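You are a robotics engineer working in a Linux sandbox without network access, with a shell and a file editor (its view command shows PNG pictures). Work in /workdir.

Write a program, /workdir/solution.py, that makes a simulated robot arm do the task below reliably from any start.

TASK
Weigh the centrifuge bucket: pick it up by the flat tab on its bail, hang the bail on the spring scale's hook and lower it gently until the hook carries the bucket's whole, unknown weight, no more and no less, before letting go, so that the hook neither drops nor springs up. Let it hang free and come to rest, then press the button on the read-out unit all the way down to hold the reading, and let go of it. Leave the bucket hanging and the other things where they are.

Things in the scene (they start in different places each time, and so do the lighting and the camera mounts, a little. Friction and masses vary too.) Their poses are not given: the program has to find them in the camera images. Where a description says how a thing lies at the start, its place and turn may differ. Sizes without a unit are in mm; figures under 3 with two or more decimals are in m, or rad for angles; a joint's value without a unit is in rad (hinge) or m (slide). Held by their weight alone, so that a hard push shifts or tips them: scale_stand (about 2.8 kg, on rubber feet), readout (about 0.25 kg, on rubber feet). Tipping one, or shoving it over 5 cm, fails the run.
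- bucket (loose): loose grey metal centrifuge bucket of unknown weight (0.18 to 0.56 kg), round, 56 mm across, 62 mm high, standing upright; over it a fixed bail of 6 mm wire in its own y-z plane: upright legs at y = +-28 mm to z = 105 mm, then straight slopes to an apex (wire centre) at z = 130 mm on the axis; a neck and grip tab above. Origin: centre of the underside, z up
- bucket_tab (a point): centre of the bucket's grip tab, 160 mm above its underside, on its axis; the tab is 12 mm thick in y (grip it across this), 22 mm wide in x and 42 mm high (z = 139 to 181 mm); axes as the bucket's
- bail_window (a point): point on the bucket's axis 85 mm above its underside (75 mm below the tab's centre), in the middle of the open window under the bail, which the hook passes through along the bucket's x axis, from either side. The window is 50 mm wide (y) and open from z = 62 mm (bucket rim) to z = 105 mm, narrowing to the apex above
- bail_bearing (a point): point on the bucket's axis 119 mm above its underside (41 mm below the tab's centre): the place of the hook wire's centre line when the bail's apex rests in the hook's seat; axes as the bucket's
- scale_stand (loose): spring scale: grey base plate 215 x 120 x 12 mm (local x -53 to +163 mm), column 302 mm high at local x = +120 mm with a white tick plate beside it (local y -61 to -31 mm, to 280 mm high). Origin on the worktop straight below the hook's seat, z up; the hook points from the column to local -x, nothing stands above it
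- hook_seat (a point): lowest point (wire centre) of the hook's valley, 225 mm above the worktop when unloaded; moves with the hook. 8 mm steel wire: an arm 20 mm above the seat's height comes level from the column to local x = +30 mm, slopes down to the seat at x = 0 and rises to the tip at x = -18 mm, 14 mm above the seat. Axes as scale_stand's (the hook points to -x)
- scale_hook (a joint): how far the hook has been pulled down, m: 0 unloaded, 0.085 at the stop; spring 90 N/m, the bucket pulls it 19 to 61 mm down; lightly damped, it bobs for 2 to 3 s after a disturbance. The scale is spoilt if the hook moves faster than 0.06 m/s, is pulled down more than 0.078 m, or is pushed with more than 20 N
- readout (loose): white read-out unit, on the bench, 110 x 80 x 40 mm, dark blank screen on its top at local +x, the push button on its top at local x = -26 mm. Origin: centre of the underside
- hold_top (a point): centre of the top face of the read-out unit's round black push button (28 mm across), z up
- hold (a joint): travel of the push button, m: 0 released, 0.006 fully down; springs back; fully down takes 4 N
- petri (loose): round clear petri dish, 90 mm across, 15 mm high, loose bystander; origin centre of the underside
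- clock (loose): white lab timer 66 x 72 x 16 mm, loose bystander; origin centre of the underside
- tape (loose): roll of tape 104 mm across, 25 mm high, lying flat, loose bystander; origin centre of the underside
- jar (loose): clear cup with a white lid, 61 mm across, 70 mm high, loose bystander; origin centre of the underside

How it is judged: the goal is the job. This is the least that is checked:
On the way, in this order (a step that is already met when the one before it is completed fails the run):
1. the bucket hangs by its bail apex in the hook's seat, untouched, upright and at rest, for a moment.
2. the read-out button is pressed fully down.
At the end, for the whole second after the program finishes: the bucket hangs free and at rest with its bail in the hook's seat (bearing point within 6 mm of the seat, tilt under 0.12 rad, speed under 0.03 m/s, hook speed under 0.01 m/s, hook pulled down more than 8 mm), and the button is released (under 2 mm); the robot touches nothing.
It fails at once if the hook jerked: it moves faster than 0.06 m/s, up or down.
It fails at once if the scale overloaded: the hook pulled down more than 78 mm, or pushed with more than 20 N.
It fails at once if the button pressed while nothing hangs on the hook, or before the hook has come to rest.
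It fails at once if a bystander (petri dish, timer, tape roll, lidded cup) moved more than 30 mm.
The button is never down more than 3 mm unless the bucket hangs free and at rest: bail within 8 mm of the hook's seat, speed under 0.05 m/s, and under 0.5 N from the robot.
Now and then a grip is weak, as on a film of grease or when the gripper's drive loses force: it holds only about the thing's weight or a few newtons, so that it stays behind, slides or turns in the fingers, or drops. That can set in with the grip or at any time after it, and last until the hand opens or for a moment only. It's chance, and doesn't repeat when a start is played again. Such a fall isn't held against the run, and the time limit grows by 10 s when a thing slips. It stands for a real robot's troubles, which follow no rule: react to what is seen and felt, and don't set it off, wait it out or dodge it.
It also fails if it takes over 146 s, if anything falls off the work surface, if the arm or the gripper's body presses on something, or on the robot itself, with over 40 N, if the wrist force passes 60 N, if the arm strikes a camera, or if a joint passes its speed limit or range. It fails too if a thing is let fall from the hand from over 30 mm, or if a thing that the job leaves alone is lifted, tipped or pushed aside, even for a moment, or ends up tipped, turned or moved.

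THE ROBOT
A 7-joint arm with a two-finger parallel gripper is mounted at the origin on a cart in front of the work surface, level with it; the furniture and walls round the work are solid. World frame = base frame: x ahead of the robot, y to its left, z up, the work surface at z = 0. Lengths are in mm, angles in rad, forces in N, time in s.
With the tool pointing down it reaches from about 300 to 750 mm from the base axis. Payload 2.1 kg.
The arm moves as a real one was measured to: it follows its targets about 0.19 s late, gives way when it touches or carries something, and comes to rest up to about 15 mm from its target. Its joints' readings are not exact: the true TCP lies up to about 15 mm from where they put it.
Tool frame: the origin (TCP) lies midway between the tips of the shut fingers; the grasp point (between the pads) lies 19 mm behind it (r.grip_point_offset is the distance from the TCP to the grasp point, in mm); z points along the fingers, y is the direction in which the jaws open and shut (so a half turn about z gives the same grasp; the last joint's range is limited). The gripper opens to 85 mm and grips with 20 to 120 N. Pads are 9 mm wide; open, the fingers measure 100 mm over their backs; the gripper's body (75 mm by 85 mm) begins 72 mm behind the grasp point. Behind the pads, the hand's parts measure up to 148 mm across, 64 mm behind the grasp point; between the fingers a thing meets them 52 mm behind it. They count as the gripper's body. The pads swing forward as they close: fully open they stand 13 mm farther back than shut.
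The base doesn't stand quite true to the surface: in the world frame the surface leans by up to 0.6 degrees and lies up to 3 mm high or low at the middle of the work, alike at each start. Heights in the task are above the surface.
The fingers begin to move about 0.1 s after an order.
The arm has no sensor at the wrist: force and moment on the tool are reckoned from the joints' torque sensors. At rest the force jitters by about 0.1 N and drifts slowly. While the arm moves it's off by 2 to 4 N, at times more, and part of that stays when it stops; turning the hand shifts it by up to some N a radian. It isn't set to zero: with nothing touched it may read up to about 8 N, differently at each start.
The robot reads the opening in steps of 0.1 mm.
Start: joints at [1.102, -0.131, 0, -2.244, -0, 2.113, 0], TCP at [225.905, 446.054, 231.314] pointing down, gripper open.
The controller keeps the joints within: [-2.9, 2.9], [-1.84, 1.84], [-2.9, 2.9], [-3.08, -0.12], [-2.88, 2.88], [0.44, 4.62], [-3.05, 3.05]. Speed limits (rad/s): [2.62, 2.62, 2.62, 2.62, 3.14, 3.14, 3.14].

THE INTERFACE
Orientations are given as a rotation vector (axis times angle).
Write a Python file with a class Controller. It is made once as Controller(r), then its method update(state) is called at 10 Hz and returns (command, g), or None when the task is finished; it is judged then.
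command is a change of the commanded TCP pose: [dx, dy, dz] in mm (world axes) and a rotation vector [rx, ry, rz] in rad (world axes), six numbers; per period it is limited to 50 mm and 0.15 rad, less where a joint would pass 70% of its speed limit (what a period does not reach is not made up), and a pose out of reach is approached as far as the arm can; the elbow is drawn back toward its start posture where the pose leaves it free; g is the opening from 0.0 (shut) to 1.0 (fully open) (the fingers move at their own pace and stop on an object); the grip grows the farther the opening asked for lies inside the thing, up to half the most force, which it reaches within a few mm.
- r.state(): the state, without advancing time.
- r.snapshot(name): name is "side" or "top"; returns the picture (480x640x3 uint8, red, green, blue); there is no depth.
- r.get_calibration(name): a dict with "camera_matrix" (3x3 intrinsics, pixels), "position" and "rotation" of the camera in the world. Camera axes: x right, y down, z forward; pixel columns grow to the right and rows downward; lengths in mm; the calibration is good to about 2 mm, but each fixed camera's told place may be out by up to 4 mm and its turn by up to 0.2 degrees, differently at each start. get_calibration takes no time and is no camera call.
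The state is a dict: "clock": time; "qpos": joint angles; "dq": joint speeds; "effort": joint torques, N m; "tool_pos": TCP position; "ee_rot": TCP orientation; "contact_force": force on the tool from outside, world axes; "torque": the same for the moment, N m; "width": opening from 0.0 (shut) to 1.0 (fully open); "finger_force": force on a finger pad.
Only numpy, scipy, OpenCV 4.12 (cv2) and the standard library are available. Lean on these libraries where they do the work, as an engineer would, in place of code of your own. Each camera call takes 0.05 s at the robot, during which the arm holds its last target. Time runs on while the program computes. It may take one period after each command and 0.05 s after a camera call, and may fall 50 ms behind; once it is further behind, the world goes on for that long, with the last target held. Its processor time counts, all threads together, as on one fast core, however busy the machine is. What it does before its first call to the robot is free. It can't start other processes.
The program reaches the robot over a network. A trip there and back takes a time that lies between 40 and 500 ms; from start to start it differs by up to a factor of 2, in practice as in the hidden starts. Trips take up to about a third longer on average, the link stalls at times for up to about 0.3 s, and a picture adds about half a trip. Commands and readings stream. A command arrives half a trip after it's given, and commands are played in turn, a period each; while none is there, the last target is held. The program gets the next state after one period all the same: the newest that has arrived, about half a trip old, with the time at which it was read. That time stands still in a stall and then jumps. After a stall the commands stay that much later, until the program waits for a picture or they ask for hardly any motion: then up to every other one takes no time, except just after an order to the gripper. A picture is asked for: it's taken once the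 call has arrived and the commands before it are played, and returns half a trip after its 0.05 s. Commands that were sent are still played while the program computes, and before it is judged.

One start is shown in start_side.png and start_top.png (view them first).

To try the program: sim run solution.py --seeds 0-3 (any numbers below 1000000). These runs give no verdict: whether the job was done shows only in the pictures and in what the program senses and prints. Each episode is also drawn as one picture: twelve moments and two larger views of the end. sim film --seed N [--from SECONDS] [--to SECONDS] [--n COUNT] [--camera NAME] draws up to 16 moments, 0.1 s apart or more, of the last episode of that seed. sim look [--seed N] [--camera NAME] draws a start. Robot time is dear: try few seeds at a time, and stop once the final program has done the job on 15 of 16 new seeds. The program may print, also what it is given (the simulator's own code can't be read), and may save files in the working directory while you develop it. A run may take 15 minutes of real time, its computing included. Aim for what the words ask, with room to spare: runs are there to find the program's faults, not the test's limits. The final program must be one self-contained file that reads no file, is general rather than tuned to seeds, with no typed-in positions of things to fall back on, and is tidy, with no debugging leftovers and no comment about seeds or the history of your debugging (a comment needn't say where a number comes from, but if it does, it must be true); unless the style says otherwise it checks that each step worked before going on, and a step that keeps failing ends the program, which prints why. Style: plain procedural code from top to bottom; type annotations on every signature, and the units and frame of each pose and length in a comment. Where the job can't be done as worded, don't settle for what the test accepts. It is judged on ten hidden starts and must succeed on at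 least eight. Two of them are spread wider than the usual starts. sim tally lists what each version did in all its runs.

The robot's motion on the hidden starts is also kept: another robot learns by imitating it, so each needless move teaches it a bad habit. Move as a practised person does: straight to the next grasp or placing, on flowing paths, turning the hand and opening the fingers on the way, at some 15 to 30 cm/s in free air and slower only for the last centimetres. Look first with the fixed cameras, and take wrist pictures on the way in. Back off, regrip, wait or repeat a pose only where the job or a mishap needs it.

View /workdir/start_side.png

View /workdir/start_top.png

```bash
cd /workdir; ls -la; sim --help; sim run --help; sim look --help; sim film --help; nproc; python3 -c "import numpy, scipy, cv2; print(numpy.__version__, scipy.__version__, cv2.__version__)"; python3 -c "import matplotlib"
```

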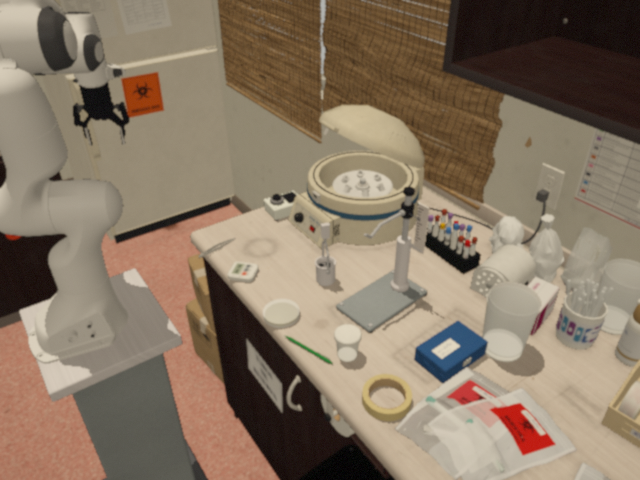

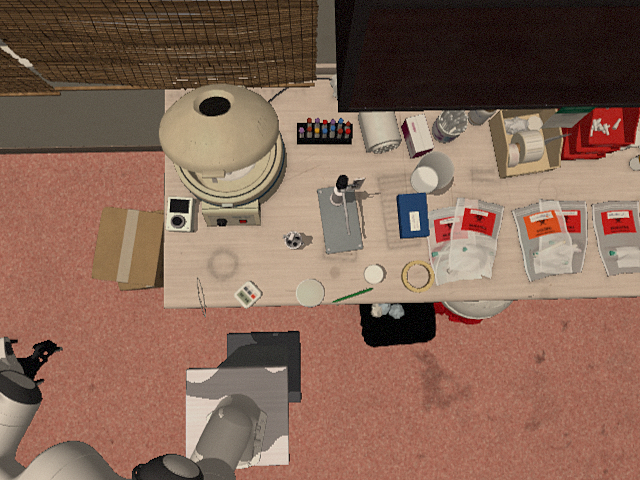

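```text
total 980
drwxr-xr-x  3 agent agent   4096 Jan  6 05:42 .
drwxr-xr-x 23 root  root    4096 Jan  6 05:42 ..
drwxr-xr-x  2 agent agent   4096 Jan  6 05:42 pics
-rw-r--r--  1 agent agent 417225 Jan  1  1970 start_side.png
-rw-r--r--  1 agent agent 572528 Jan  1  1970 start_top.png
usage: sim [-h] {run,look,film,tally} ...

positional arguments:
  {run,look,film,tally}

options:
  -h, --help            show this help message and exit
usage: sim run [-h] [--seeds SEEDS] [--film] program

positional arguments:
  program

options:
  -h, --help     show this help message and exit
  --seeds SEEDS
  --film
usage: sim look [-h] [--seed SEED] [--camera CAMERA]

options:
  -h, --help       show this help message and exit
  --seed SEED
  --camera CAMERA
usage: sim film [-h] [--seed SEED] [--from START] [--to STOP] [--n N]
                [--camera CAMERA]

options:
  -h, --help       show this help message and exit
  --seed SEED
  --from START
  --to STOP
  --n N
  --camera CAMERA
4
2.3.5 1.16.1 4.12.0
Traceback (most recent call last):
  File "<string>", line 1, in <module>
    import matplotlib
ModuleNotFoundError: No module named 'matplotlib'
```

```bash
cd /workdir; ls pics; sim look --seed 1; sim look --seed 2 --camera top; ls pics; sim tally
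cat > grab.py <<'E'
import numpy as np, pickle, time, os
class Controller:
    def __init__(s,r):
        d={}
        st=r.state(); print(st, r.grip_point_offset, [a for a in dir(r) if not a.startswith('_')])
        for n in ('side','top'):
            d[n]=r.snapshot(n); d[n+'_cal']=r.get_calibration(n); print(d[n+'_cal']); print(r.state()['clock'])
        d[ 'side2']=r.snapshot('side'); d['top2']=r.snapshot('top')
        os.makedirs('data',exist_ok=True)
        pickle.dump(d,open('data/s_%d.pkl'%time.time_ns(),'wb'))
    def update(s,st): return None
E
time sim run grab.py --seeds 0; ls data pics
```

```text
picture: /workdir/pics/look_1.png
picture: /workdir/pics/look_2.png
look_1.png
look_2.png
no runs yet
seed 0: ran (4.27 s)
  peaks (forces smoothed over 0.04 s; joint_speed as a share of its limit): {'wrist_N': 0.04, 'joint_speed': 0.0}
  printed:
    {'clock': 0.0, 'qpos': array([ 1.10198085e+00, -1.31244407e-01,  3.60994044e-05, -2.24587676e+00,
           -8.72814693e-09,  2.11244787e+00,  3.59552179e-05]), 'dq': array([-0.00197055, -0.00103204, -0.00155692, -0.00031763,  0.00104929,
            0.00296002,  0.00025538]), 'effort': array([  0.67382028, -27.09628214,   0.58753127,  23.57510718,
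             0.8758215 ,   2.19170522,  -0.05477314]), 'tool_pos': array([225.48006019, 445.2318728 , 230.36896022]), 'ee_rot': array([ 2.67567821,  1.64412038, -0.00291853]), 'contact_force': array([ 1.44375536,  0.98748783, -1.54002179]), 'torque': array([ 0.11292549, -0.30730901, -0.09179609]), 'finger_force': 0.0, 'width': 1.0004683840749415} 18.700000000000003 ['IKError', 'get_calibration', 'grip_point_offset', 'snapshot', 'state']
    {'camera_matrix': array([[550.2054969 ,   0.        , 322.18191909],
           [  0.        , 550.2054969 , 242.12821153],
           [  0.        ,   0.        ,   1.        ]]), 'position': array([ -119.7539482 , -1102.61418195,   935.2599986 ]), 'rotation': array([-2.11328832,  0.7241472 , -0.35130682])}
    0.525
    {'camera_matrix': array([[460.8030301 ,   0.        , 319.33923512],
           [  0.        , 460.8030301 , 239.13158538],
           [  0.        ,   0.        ,   1.        ]]), 'position': array([ 412.46677417, -221.80568089, 1458.77642567]), 'rotation': array([-2.18505475,  2.17504018, -0.11176591])}
    1.25
1 run
data:
s_1799214166611204560.pkl

pics:
look_1.png
look_2.png

real	0m8.054s
user	0m0.029s
sys	0m0.000s
```

View /workdir/pics/look_1.png

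View /workdir/pics/look_2.png

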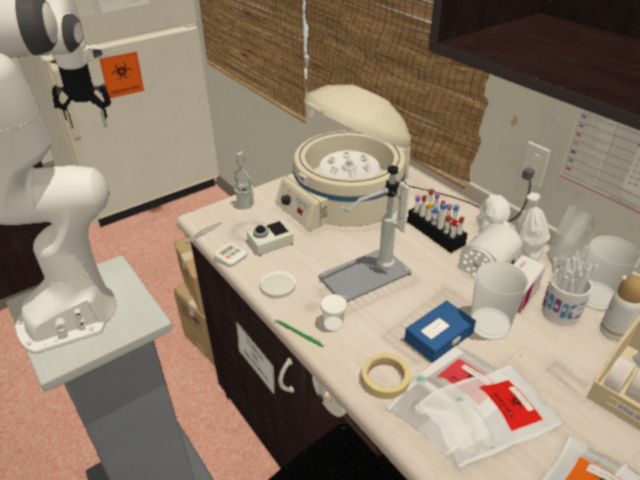

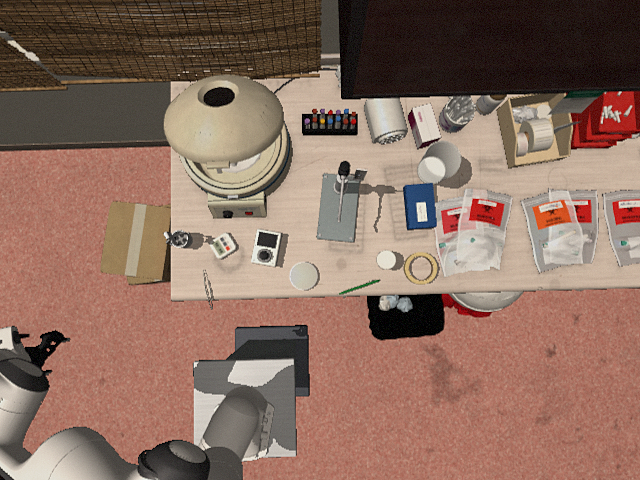

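```bash
cd /workdir; mv data/s_*.pkl /tmp/first.pkl
cat > grab.py <<'E'
import numpy as np, pickle, time, os
class Controller:
    def __init__(s,r):
        d={'st':r.state()}
        for n in ('side','top'):
            d[n]=r.snapshot(n); d[n+'_cal']=r.get_calibration(n)
        name='data/s_%d.pkl'%time.time_ns()
        print(name, r.state()['clock'])
        pickle.dump(d,open(name,'wb'))
    def update(s,st): return None
E
time sim run grab.py --seeds 0-19 > grab.log; cat grab.log | head -20
```

```text
seed 0: ran (2.8 s)
  peaks (forces smoothed over 0.04 s; joint_speed as a share of its limit): {'wrist_N': 0.04, 'joint_speed': 0.0}
  printed:
    data/s_1799214188624584866.pkl 1.25
seed 1: ran (2.4 s)
  peaks (forces smoothed over 0.04 s; joint_speed as a share of its limit): {'wrist_N': 0.04, 'joint_speed': 0.0}
  printed:
    data/s_1799214190476573550.pkl 0.9333
seed 2: ran (2.25 s)
  peaks (forces smoothed over 0.04 s; joint_speed as a share of its limit): {'wrist_N': 0.04, 'joint_speed': 0.0}
  printed:
    data/s_1799214190318122317.pkl 0.8083
seed 3: ran (2.4 s)
  peaks (forces smoothed over 0.04 s; joint_speed as a share of its limit): {'wrist_N': 0.04, 'joint_speed': 0.0}
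  printed:
    data/s_1799214190824782219.pkl 0.9333
seed 4: ran (2.75 s)
  peaks (forces smoothed over 0.04 s; joint_speed as a share of its limit): {'wrist_N': 0.04, 'joint_speed': 0.0}
  printed:
    data/s_1799214195960183532.pkl 1.2167

real	0m35.383s
user	0m0.023s
sys	0m0.008s
```

```bash
cd /workdir; cat > ren.py <<'E'
import re,os,sys
t=open('grab.log').read()
for s,f in re.findall(r'seed (\d+):.*?(data/s_\d+\.pkl)',t,re.S):
    if os.path.exists(f): os.rename(f,'data/%s.pkl'%s)
E
python3 ren.py; ls data
cat > mont.py <<'E'
import pickle,cv2,numpy as np
from scipy.spatial.transform import Rotation as R
def proj(c,P):
    p=(np.asarray(P,float)-c['position'])@R.from_rotvec(c['rotation']).as_matrix()
    p=p@c['camera_matrix'].T
    return p[...,:2]/p[...,2:]
for n in ('top','side'):
    T=[]
    for s in range(20):
        d=pickle.load(open('data/%d.pkl'%s,'rb')); c=d[n+'_cal']
        if n=='top':
            u,v=proj(c,[520,0,0]).astype(int); im=d[n][v-90:v+90,u-125:u+125]
        else:
            u,v=proj(c,[520,0,100]).astype(int); im=d[n][v-90:v+90,u-125:u+125]
        im=cv2.resize(im,None,fx=1.6,fy=1.6,interpolation=cv2.INTER_CUBIC)[...,::-1].copy()
        cv2.putText(im,str(s),(5,20),0,.7,(0,255,255),2)
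        T.append(im)
        if s<6: print(n,c['position'],c['rotation'],c['camera_matrix'][[0,0,1],[0,2,2]])
    cv2.imwrite('m_%s.png'%n,np.vstack([np.hstack(T[i:i+4]) for i in range(0,20,4)]))
E
python3 mont.py
```

View /workdir/m_top.png

View /workdir/m_side.png

```text
0.pkl
1.pkl
10.pkl
11.pkl
12.pkl
13.pkl
14.pkl
15.pkl
16.pkl
17.pkl
18.pkl
19.pkl
2.pkl
3.pkl
4.pkl
5.pkl
6.pkl
7.pkl
8.pkl
9.pkl
top [ 412.46677417 -221.80568089 1458.77642567] [-2.18505475  2.17504018 -0.11176591] [460.8030301  319.33923512 239.13158538]
top [ 414.72752657 -233.27847158 1455.99938469] [-2.17480463  2.21622643 -0.09160808] [460.8030301  319.33923512 239.13158538]
top [ 399.14315689 -239.5908948  1482.63560844] [-2.14785839  2.21074861 -0.10179269] [460.8030301  319.33923512 239.13158538]
top [ 414.64408656 -240.18595542 1478.03984262] [-2.17260018  2.19968769 -0.08714827] [460.8030301  319.33923512 239.13158538]
top [ 416.51719425 -234.80553772 1453.49269952] [-2.14756871  2.21495311 -0.12059806] [460.8030301  319.33923512 239.13158538]
top [ 390.19441927 -233.97673959 1482.80508811] [-2.1569415   2.19600269 -0.12134069] [460.8030301  319.33923512 239.13158538]
side [ -119.7539482  -1102.61418195   935.2599986 ] [-2.11328832  0.7241472  -0.35130682] [550.2054969  322.18191909 242.12821153]
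side [ -102.31627494 -1097.19417731   958.23885083] [-2.15153848  0.71535946 -0.3458362 ] [550.2054969  322.18191909 242.12821153]
side [  -97.77028837 -1103.52910673   953.05029929] [-2.11406388  0.69923573 -0.34373081] [550.2054969  322.18191909 242.12821153]
side [ -120.14969123 -1106.91420298   949.34326925] [-2.14127521  0.66561187 -0.37636091] [550.2054969  322.18191909 242.12821153]
side [ -113.20857477 -1095.23060828   958.68417498] [-2.1371008   0.6942007  -0.37998857] [550.2054969  322.18191909 242.12821153]
side [  -90.20150588 -1107.33762378   943.15272167] [-2.12835329  0.67822983 -0.32801277] [550.2054969  322.18191909 242.12821153]
```

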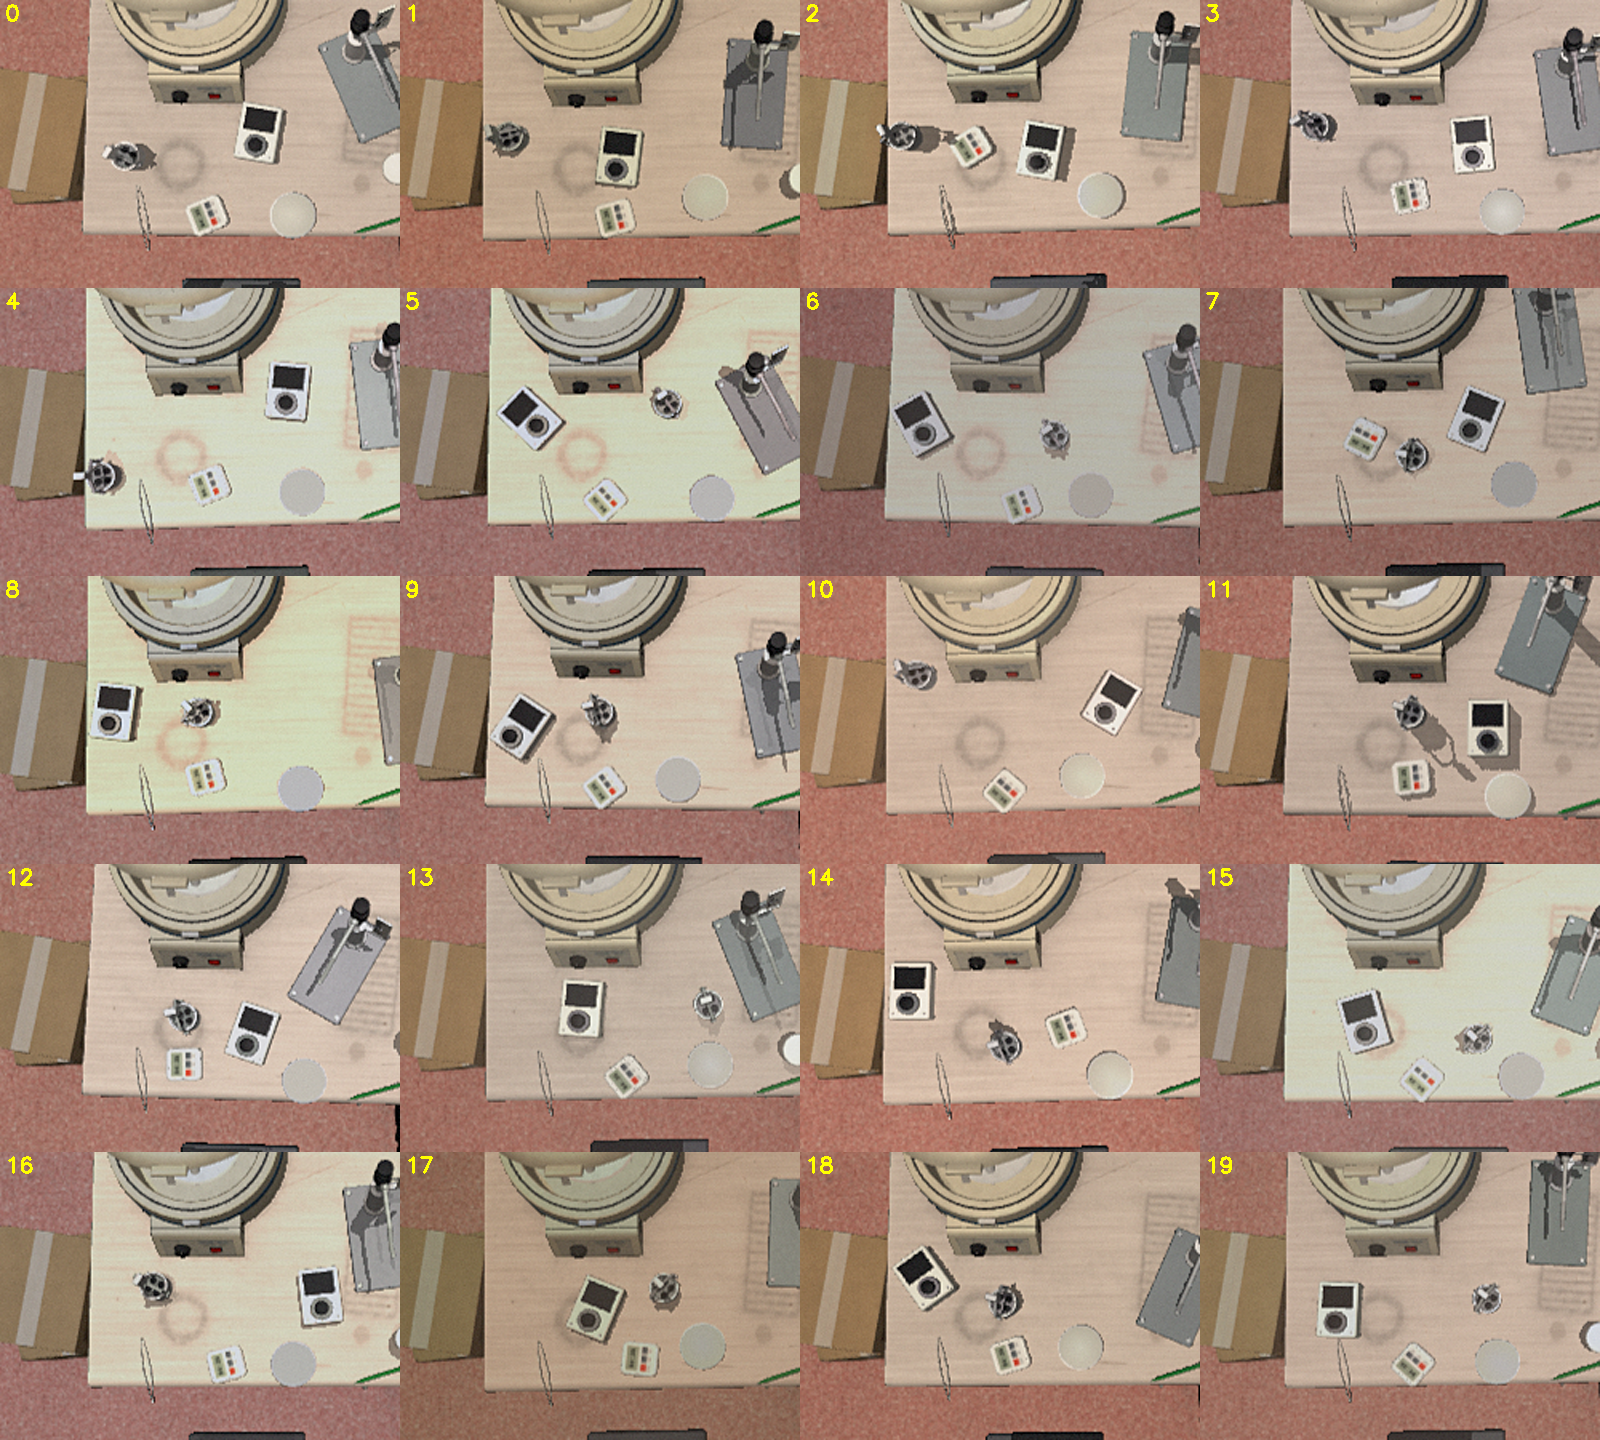

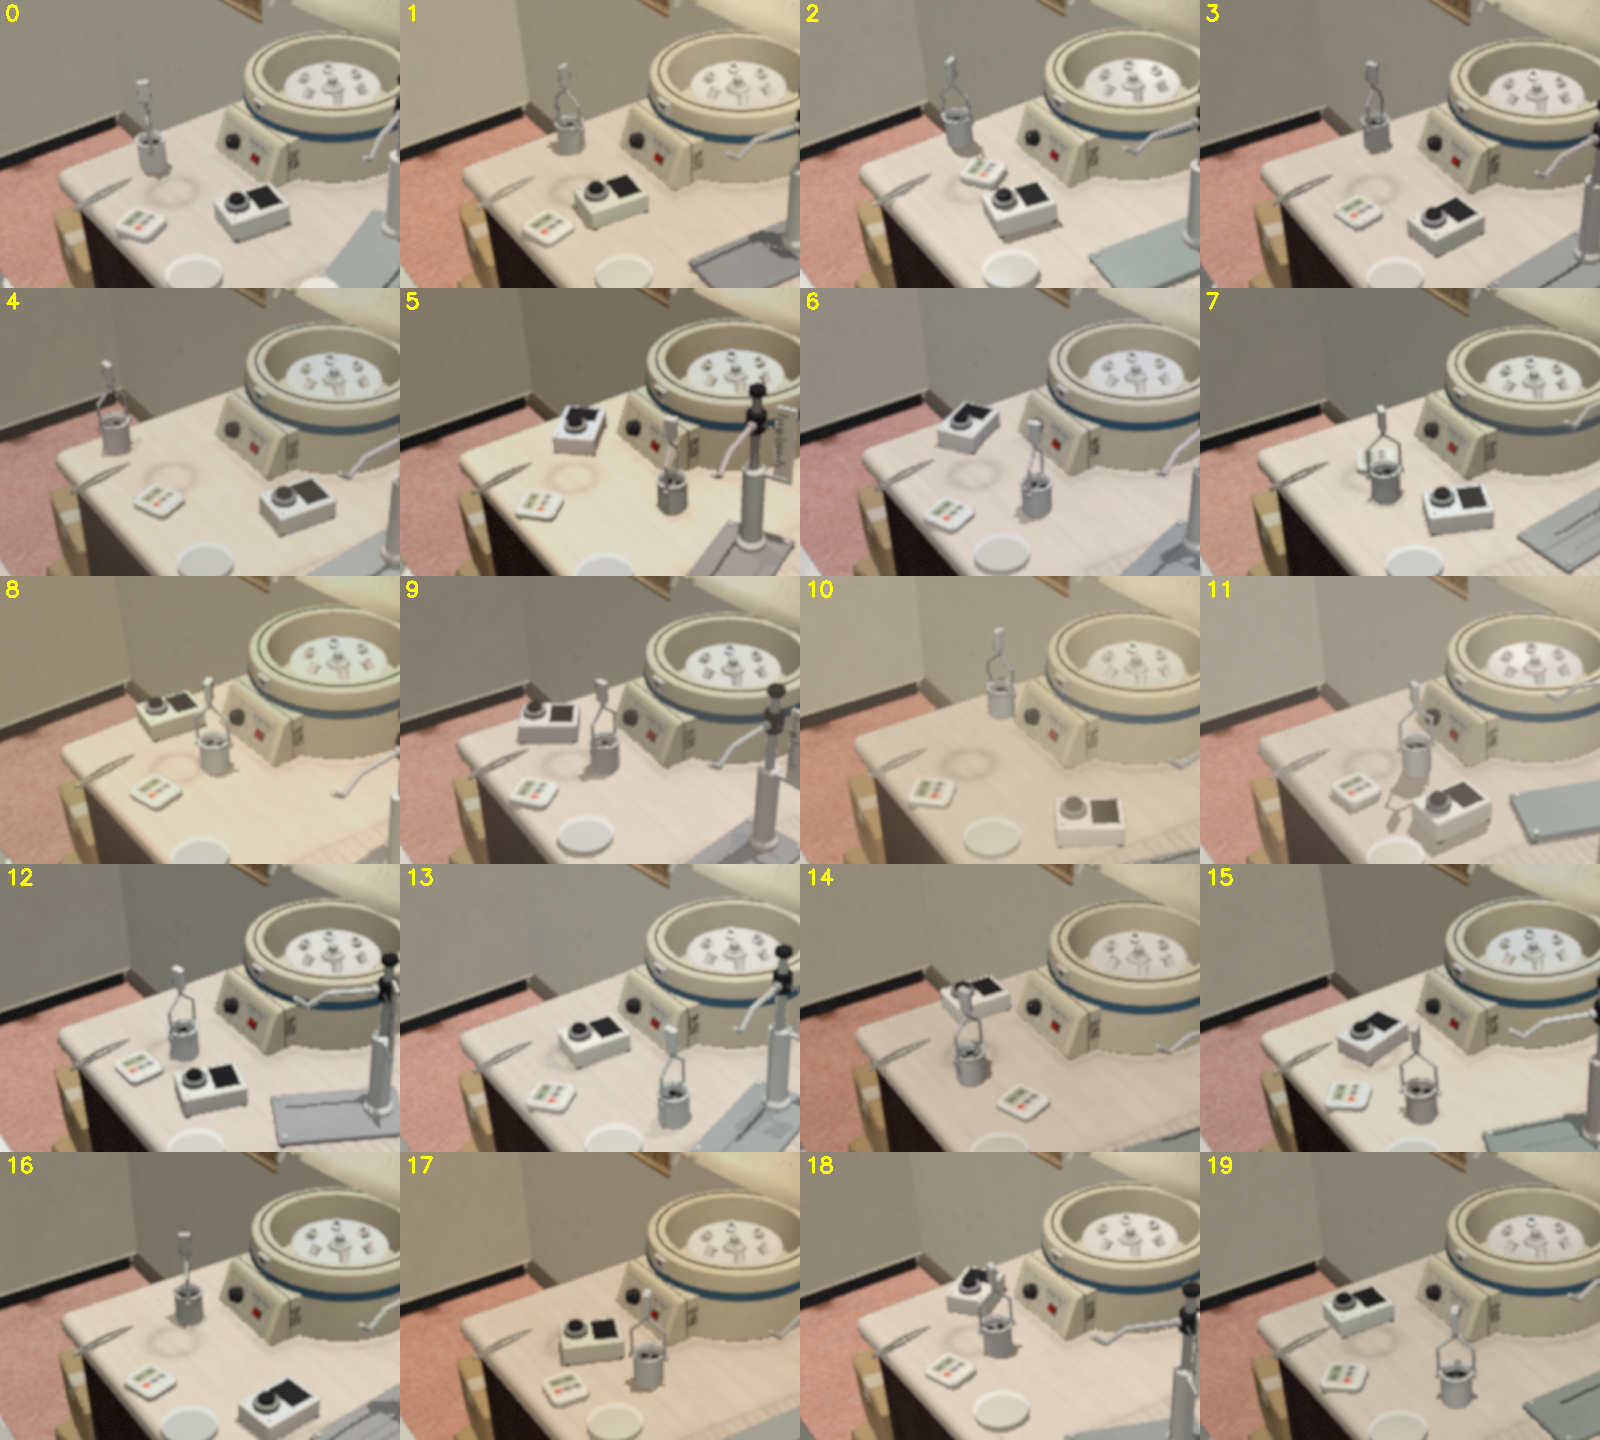

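```bash
cd /workdir; cat > util.py <<'E'
import pickle,cv2,numpy as np
from scipy.spatial.transform import Rotation as R
def load(s): return pickle.load(open('data/%s.pkl'%s,'rb'))
def proj(c,P):
    p=(np.asarray(P,float)-c['position'])@R.from_rotvec(c['rotation']).as_matrix()
    p=p@c['camera_matrix'].T
    return p[...,:2]/p[...,2:]
def back(c,uv,z):
    d=R.from_rotvec(c['rotation']).as_matrix()@np.linalg.solve(c['camera_matrix'],[uv[0],uv[1],1])
    return c['position']+d*(z-c['position'][2])/d[2]
def crop(im,uv,hw,hh,k,interp=cv2.INTER_CUBIC):
    M=np.array([[k,0,-(uv[0]-hw)*k],[0,k,-(uv[1]-hh)*k]],float)
    return cv2.warpAffine(np.ascontiguousarray(im[...,::-1]),M,(int(2*hw*k),int(2*hh*k)),flags=interp)
def grid(T,n):
    T=list(T)
    while len(T)%n: T.append(np.zeros_like(T[0]))
    return np.vstack([np.hstack(T[i:i+n]) for i in range(0,len(T),n)])
E
python3 - <<'E'
from util import *
T=[]
for s in (5,12,13):
    d=load(s)
    T.append(np.vstack([crop(d['side'],proj(d['side_cal'],[540,-250,150]),55,75,5),crop(d['top'],proj(d['top_cal'],[540,-250,100]),55,60,5)]))
cv2.imwrite('z.png',np.hstack(T))
T=[]
for s,(u,v),(u2,v2) in ((13,(675,1080-864),(708,1003-864)),(15,(1418-1200,1075-864),(1475-1200,1038-864)),(16,(187,1280-1152),(152,1285-1152)),(12,(180,1015-864),(180,1015-864)),(4,(112,410-288),(98,475-288))):
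    d=load(s)
    a=proj(d['side_cal'],[520,0,100]).astype(int)-[125,90]+np.array([u%400,v])/1.6
    b=proj(d['top_cal'],[520,0,0]).astype(int)-[125,90]+np.array([u2%400,v2])/1.6
    T.append(np.vstack([crop(d['side'],a,18,38,9),crop(d['top'],b,18,18,9)]))
cv2.imwrite('z2.png',np.hstack(T))
E
```

View /workdir/z.png

View /workdir/z2.png

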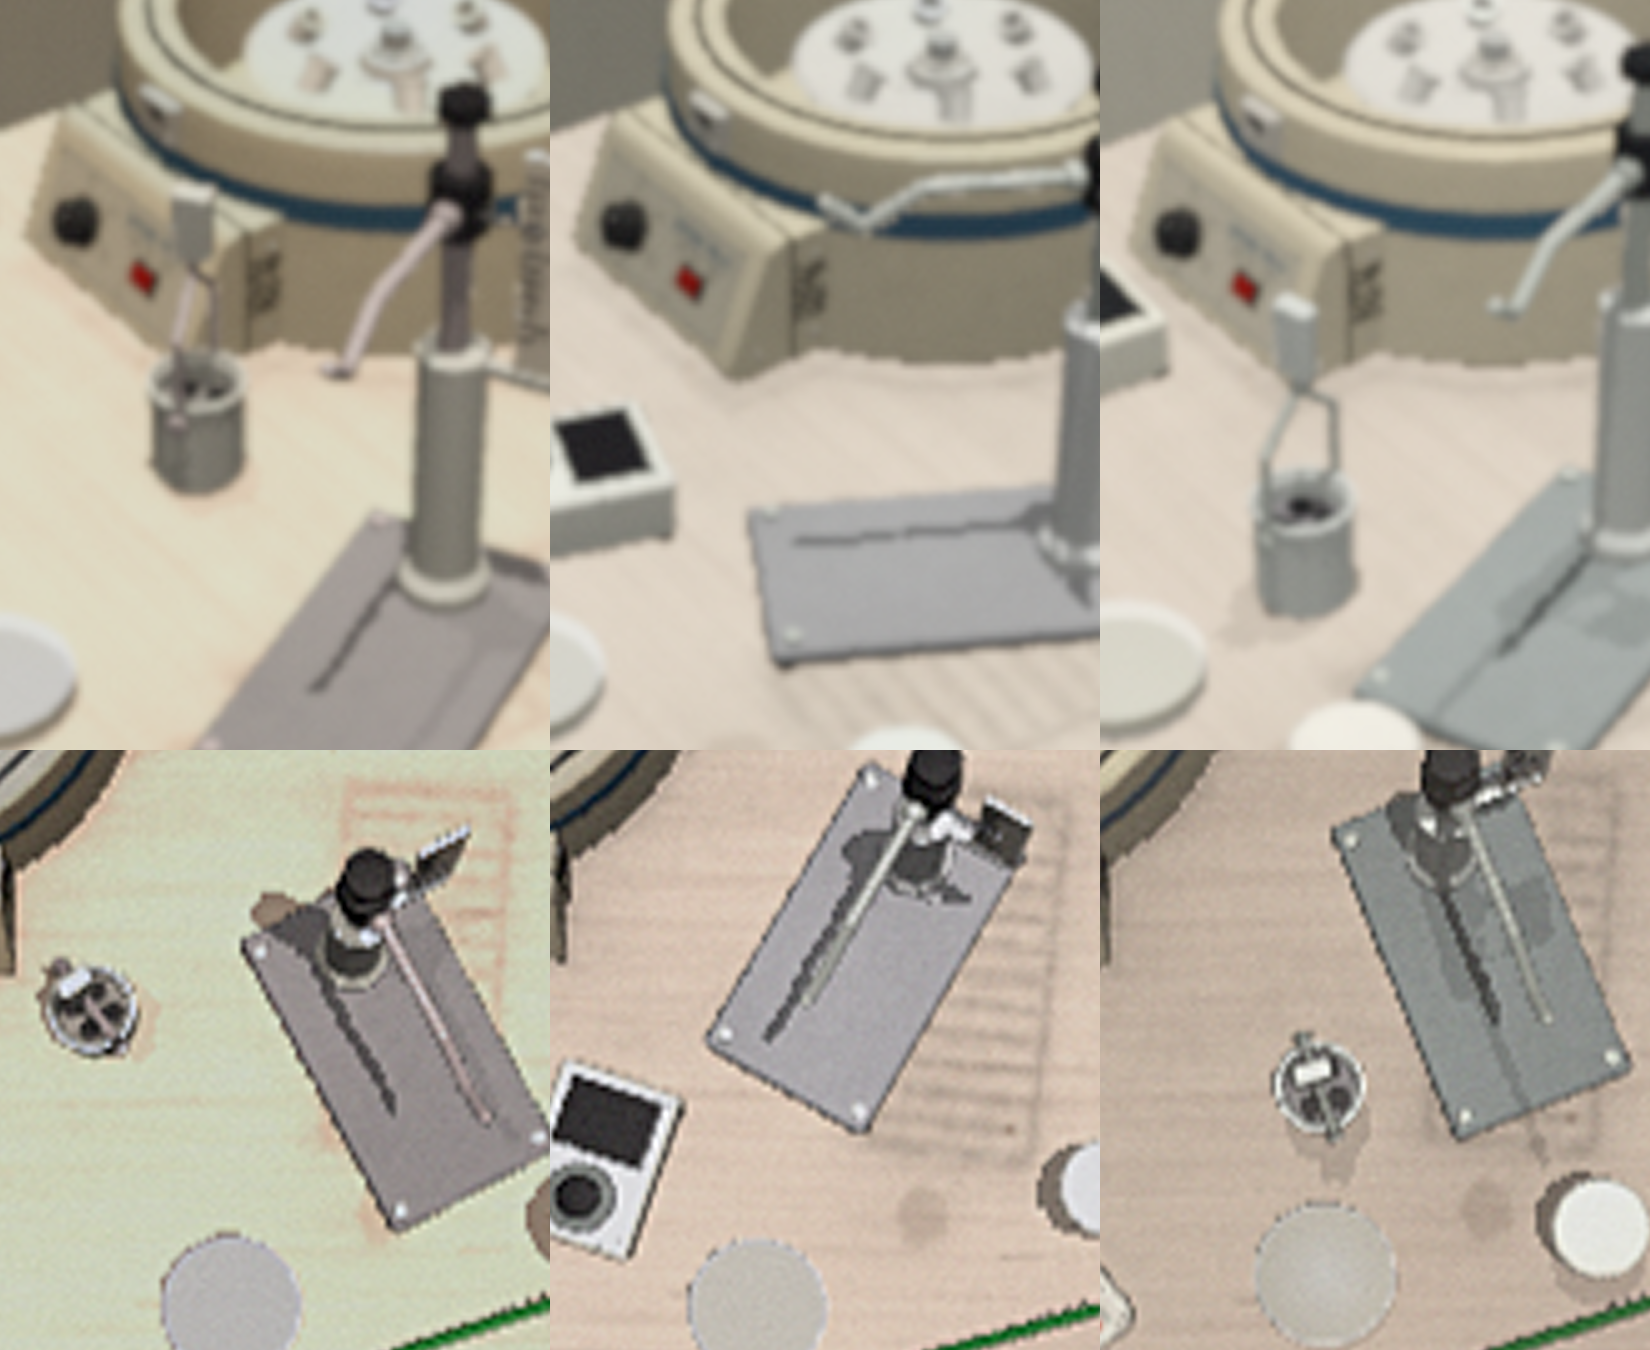

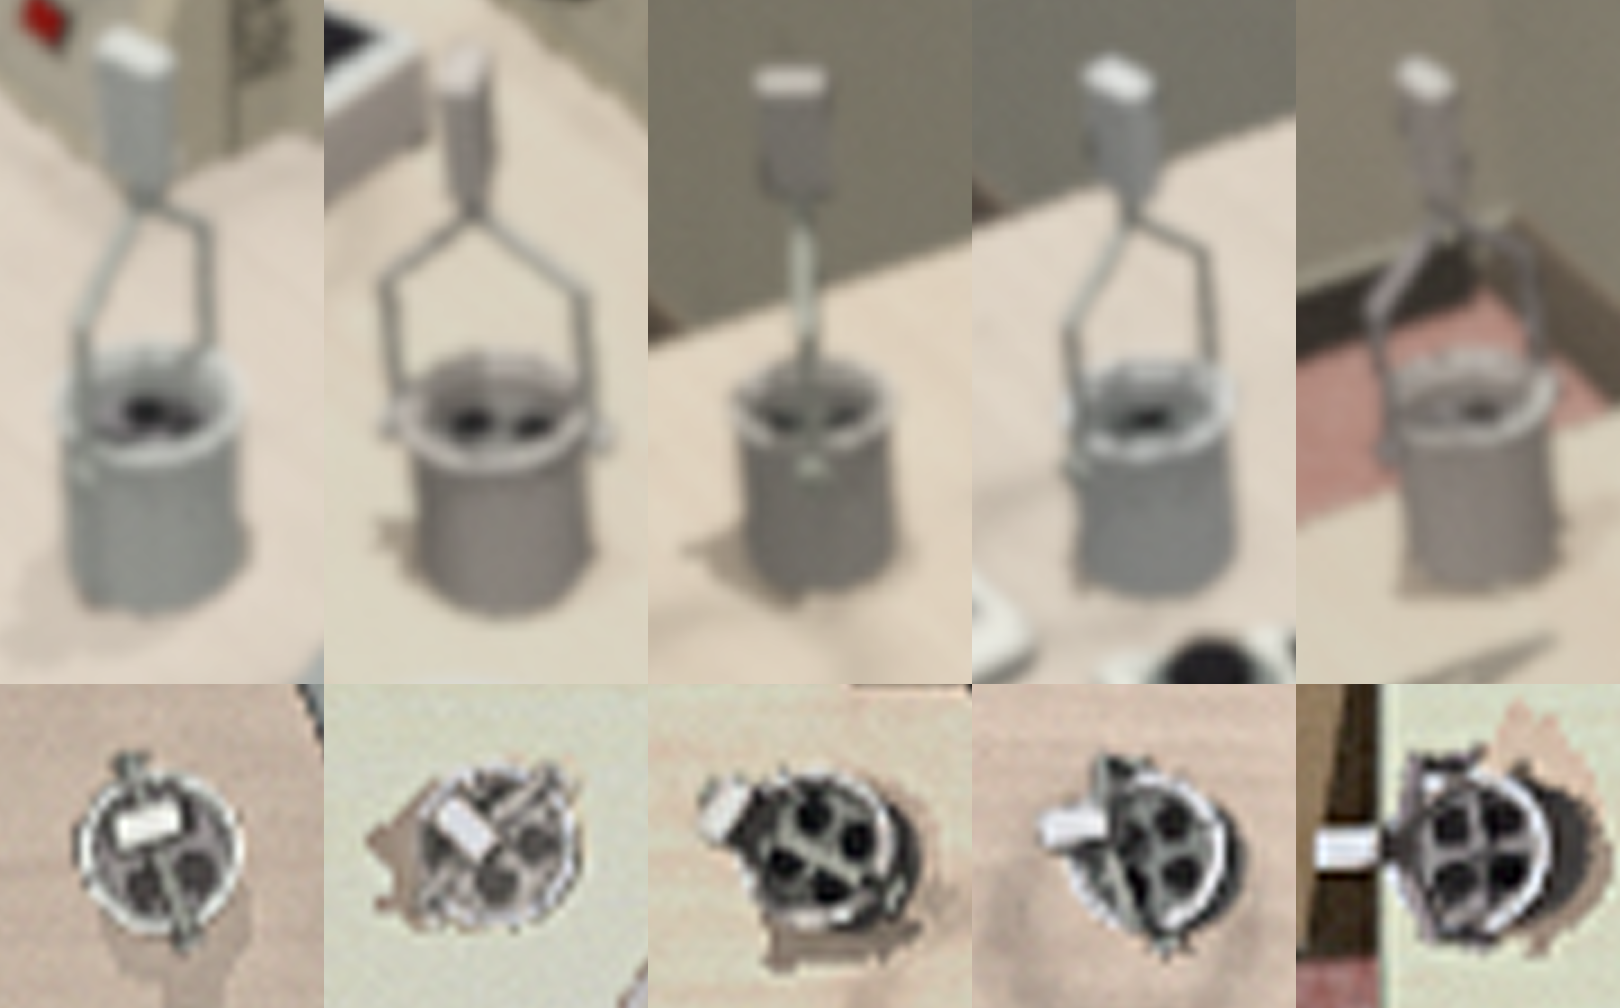

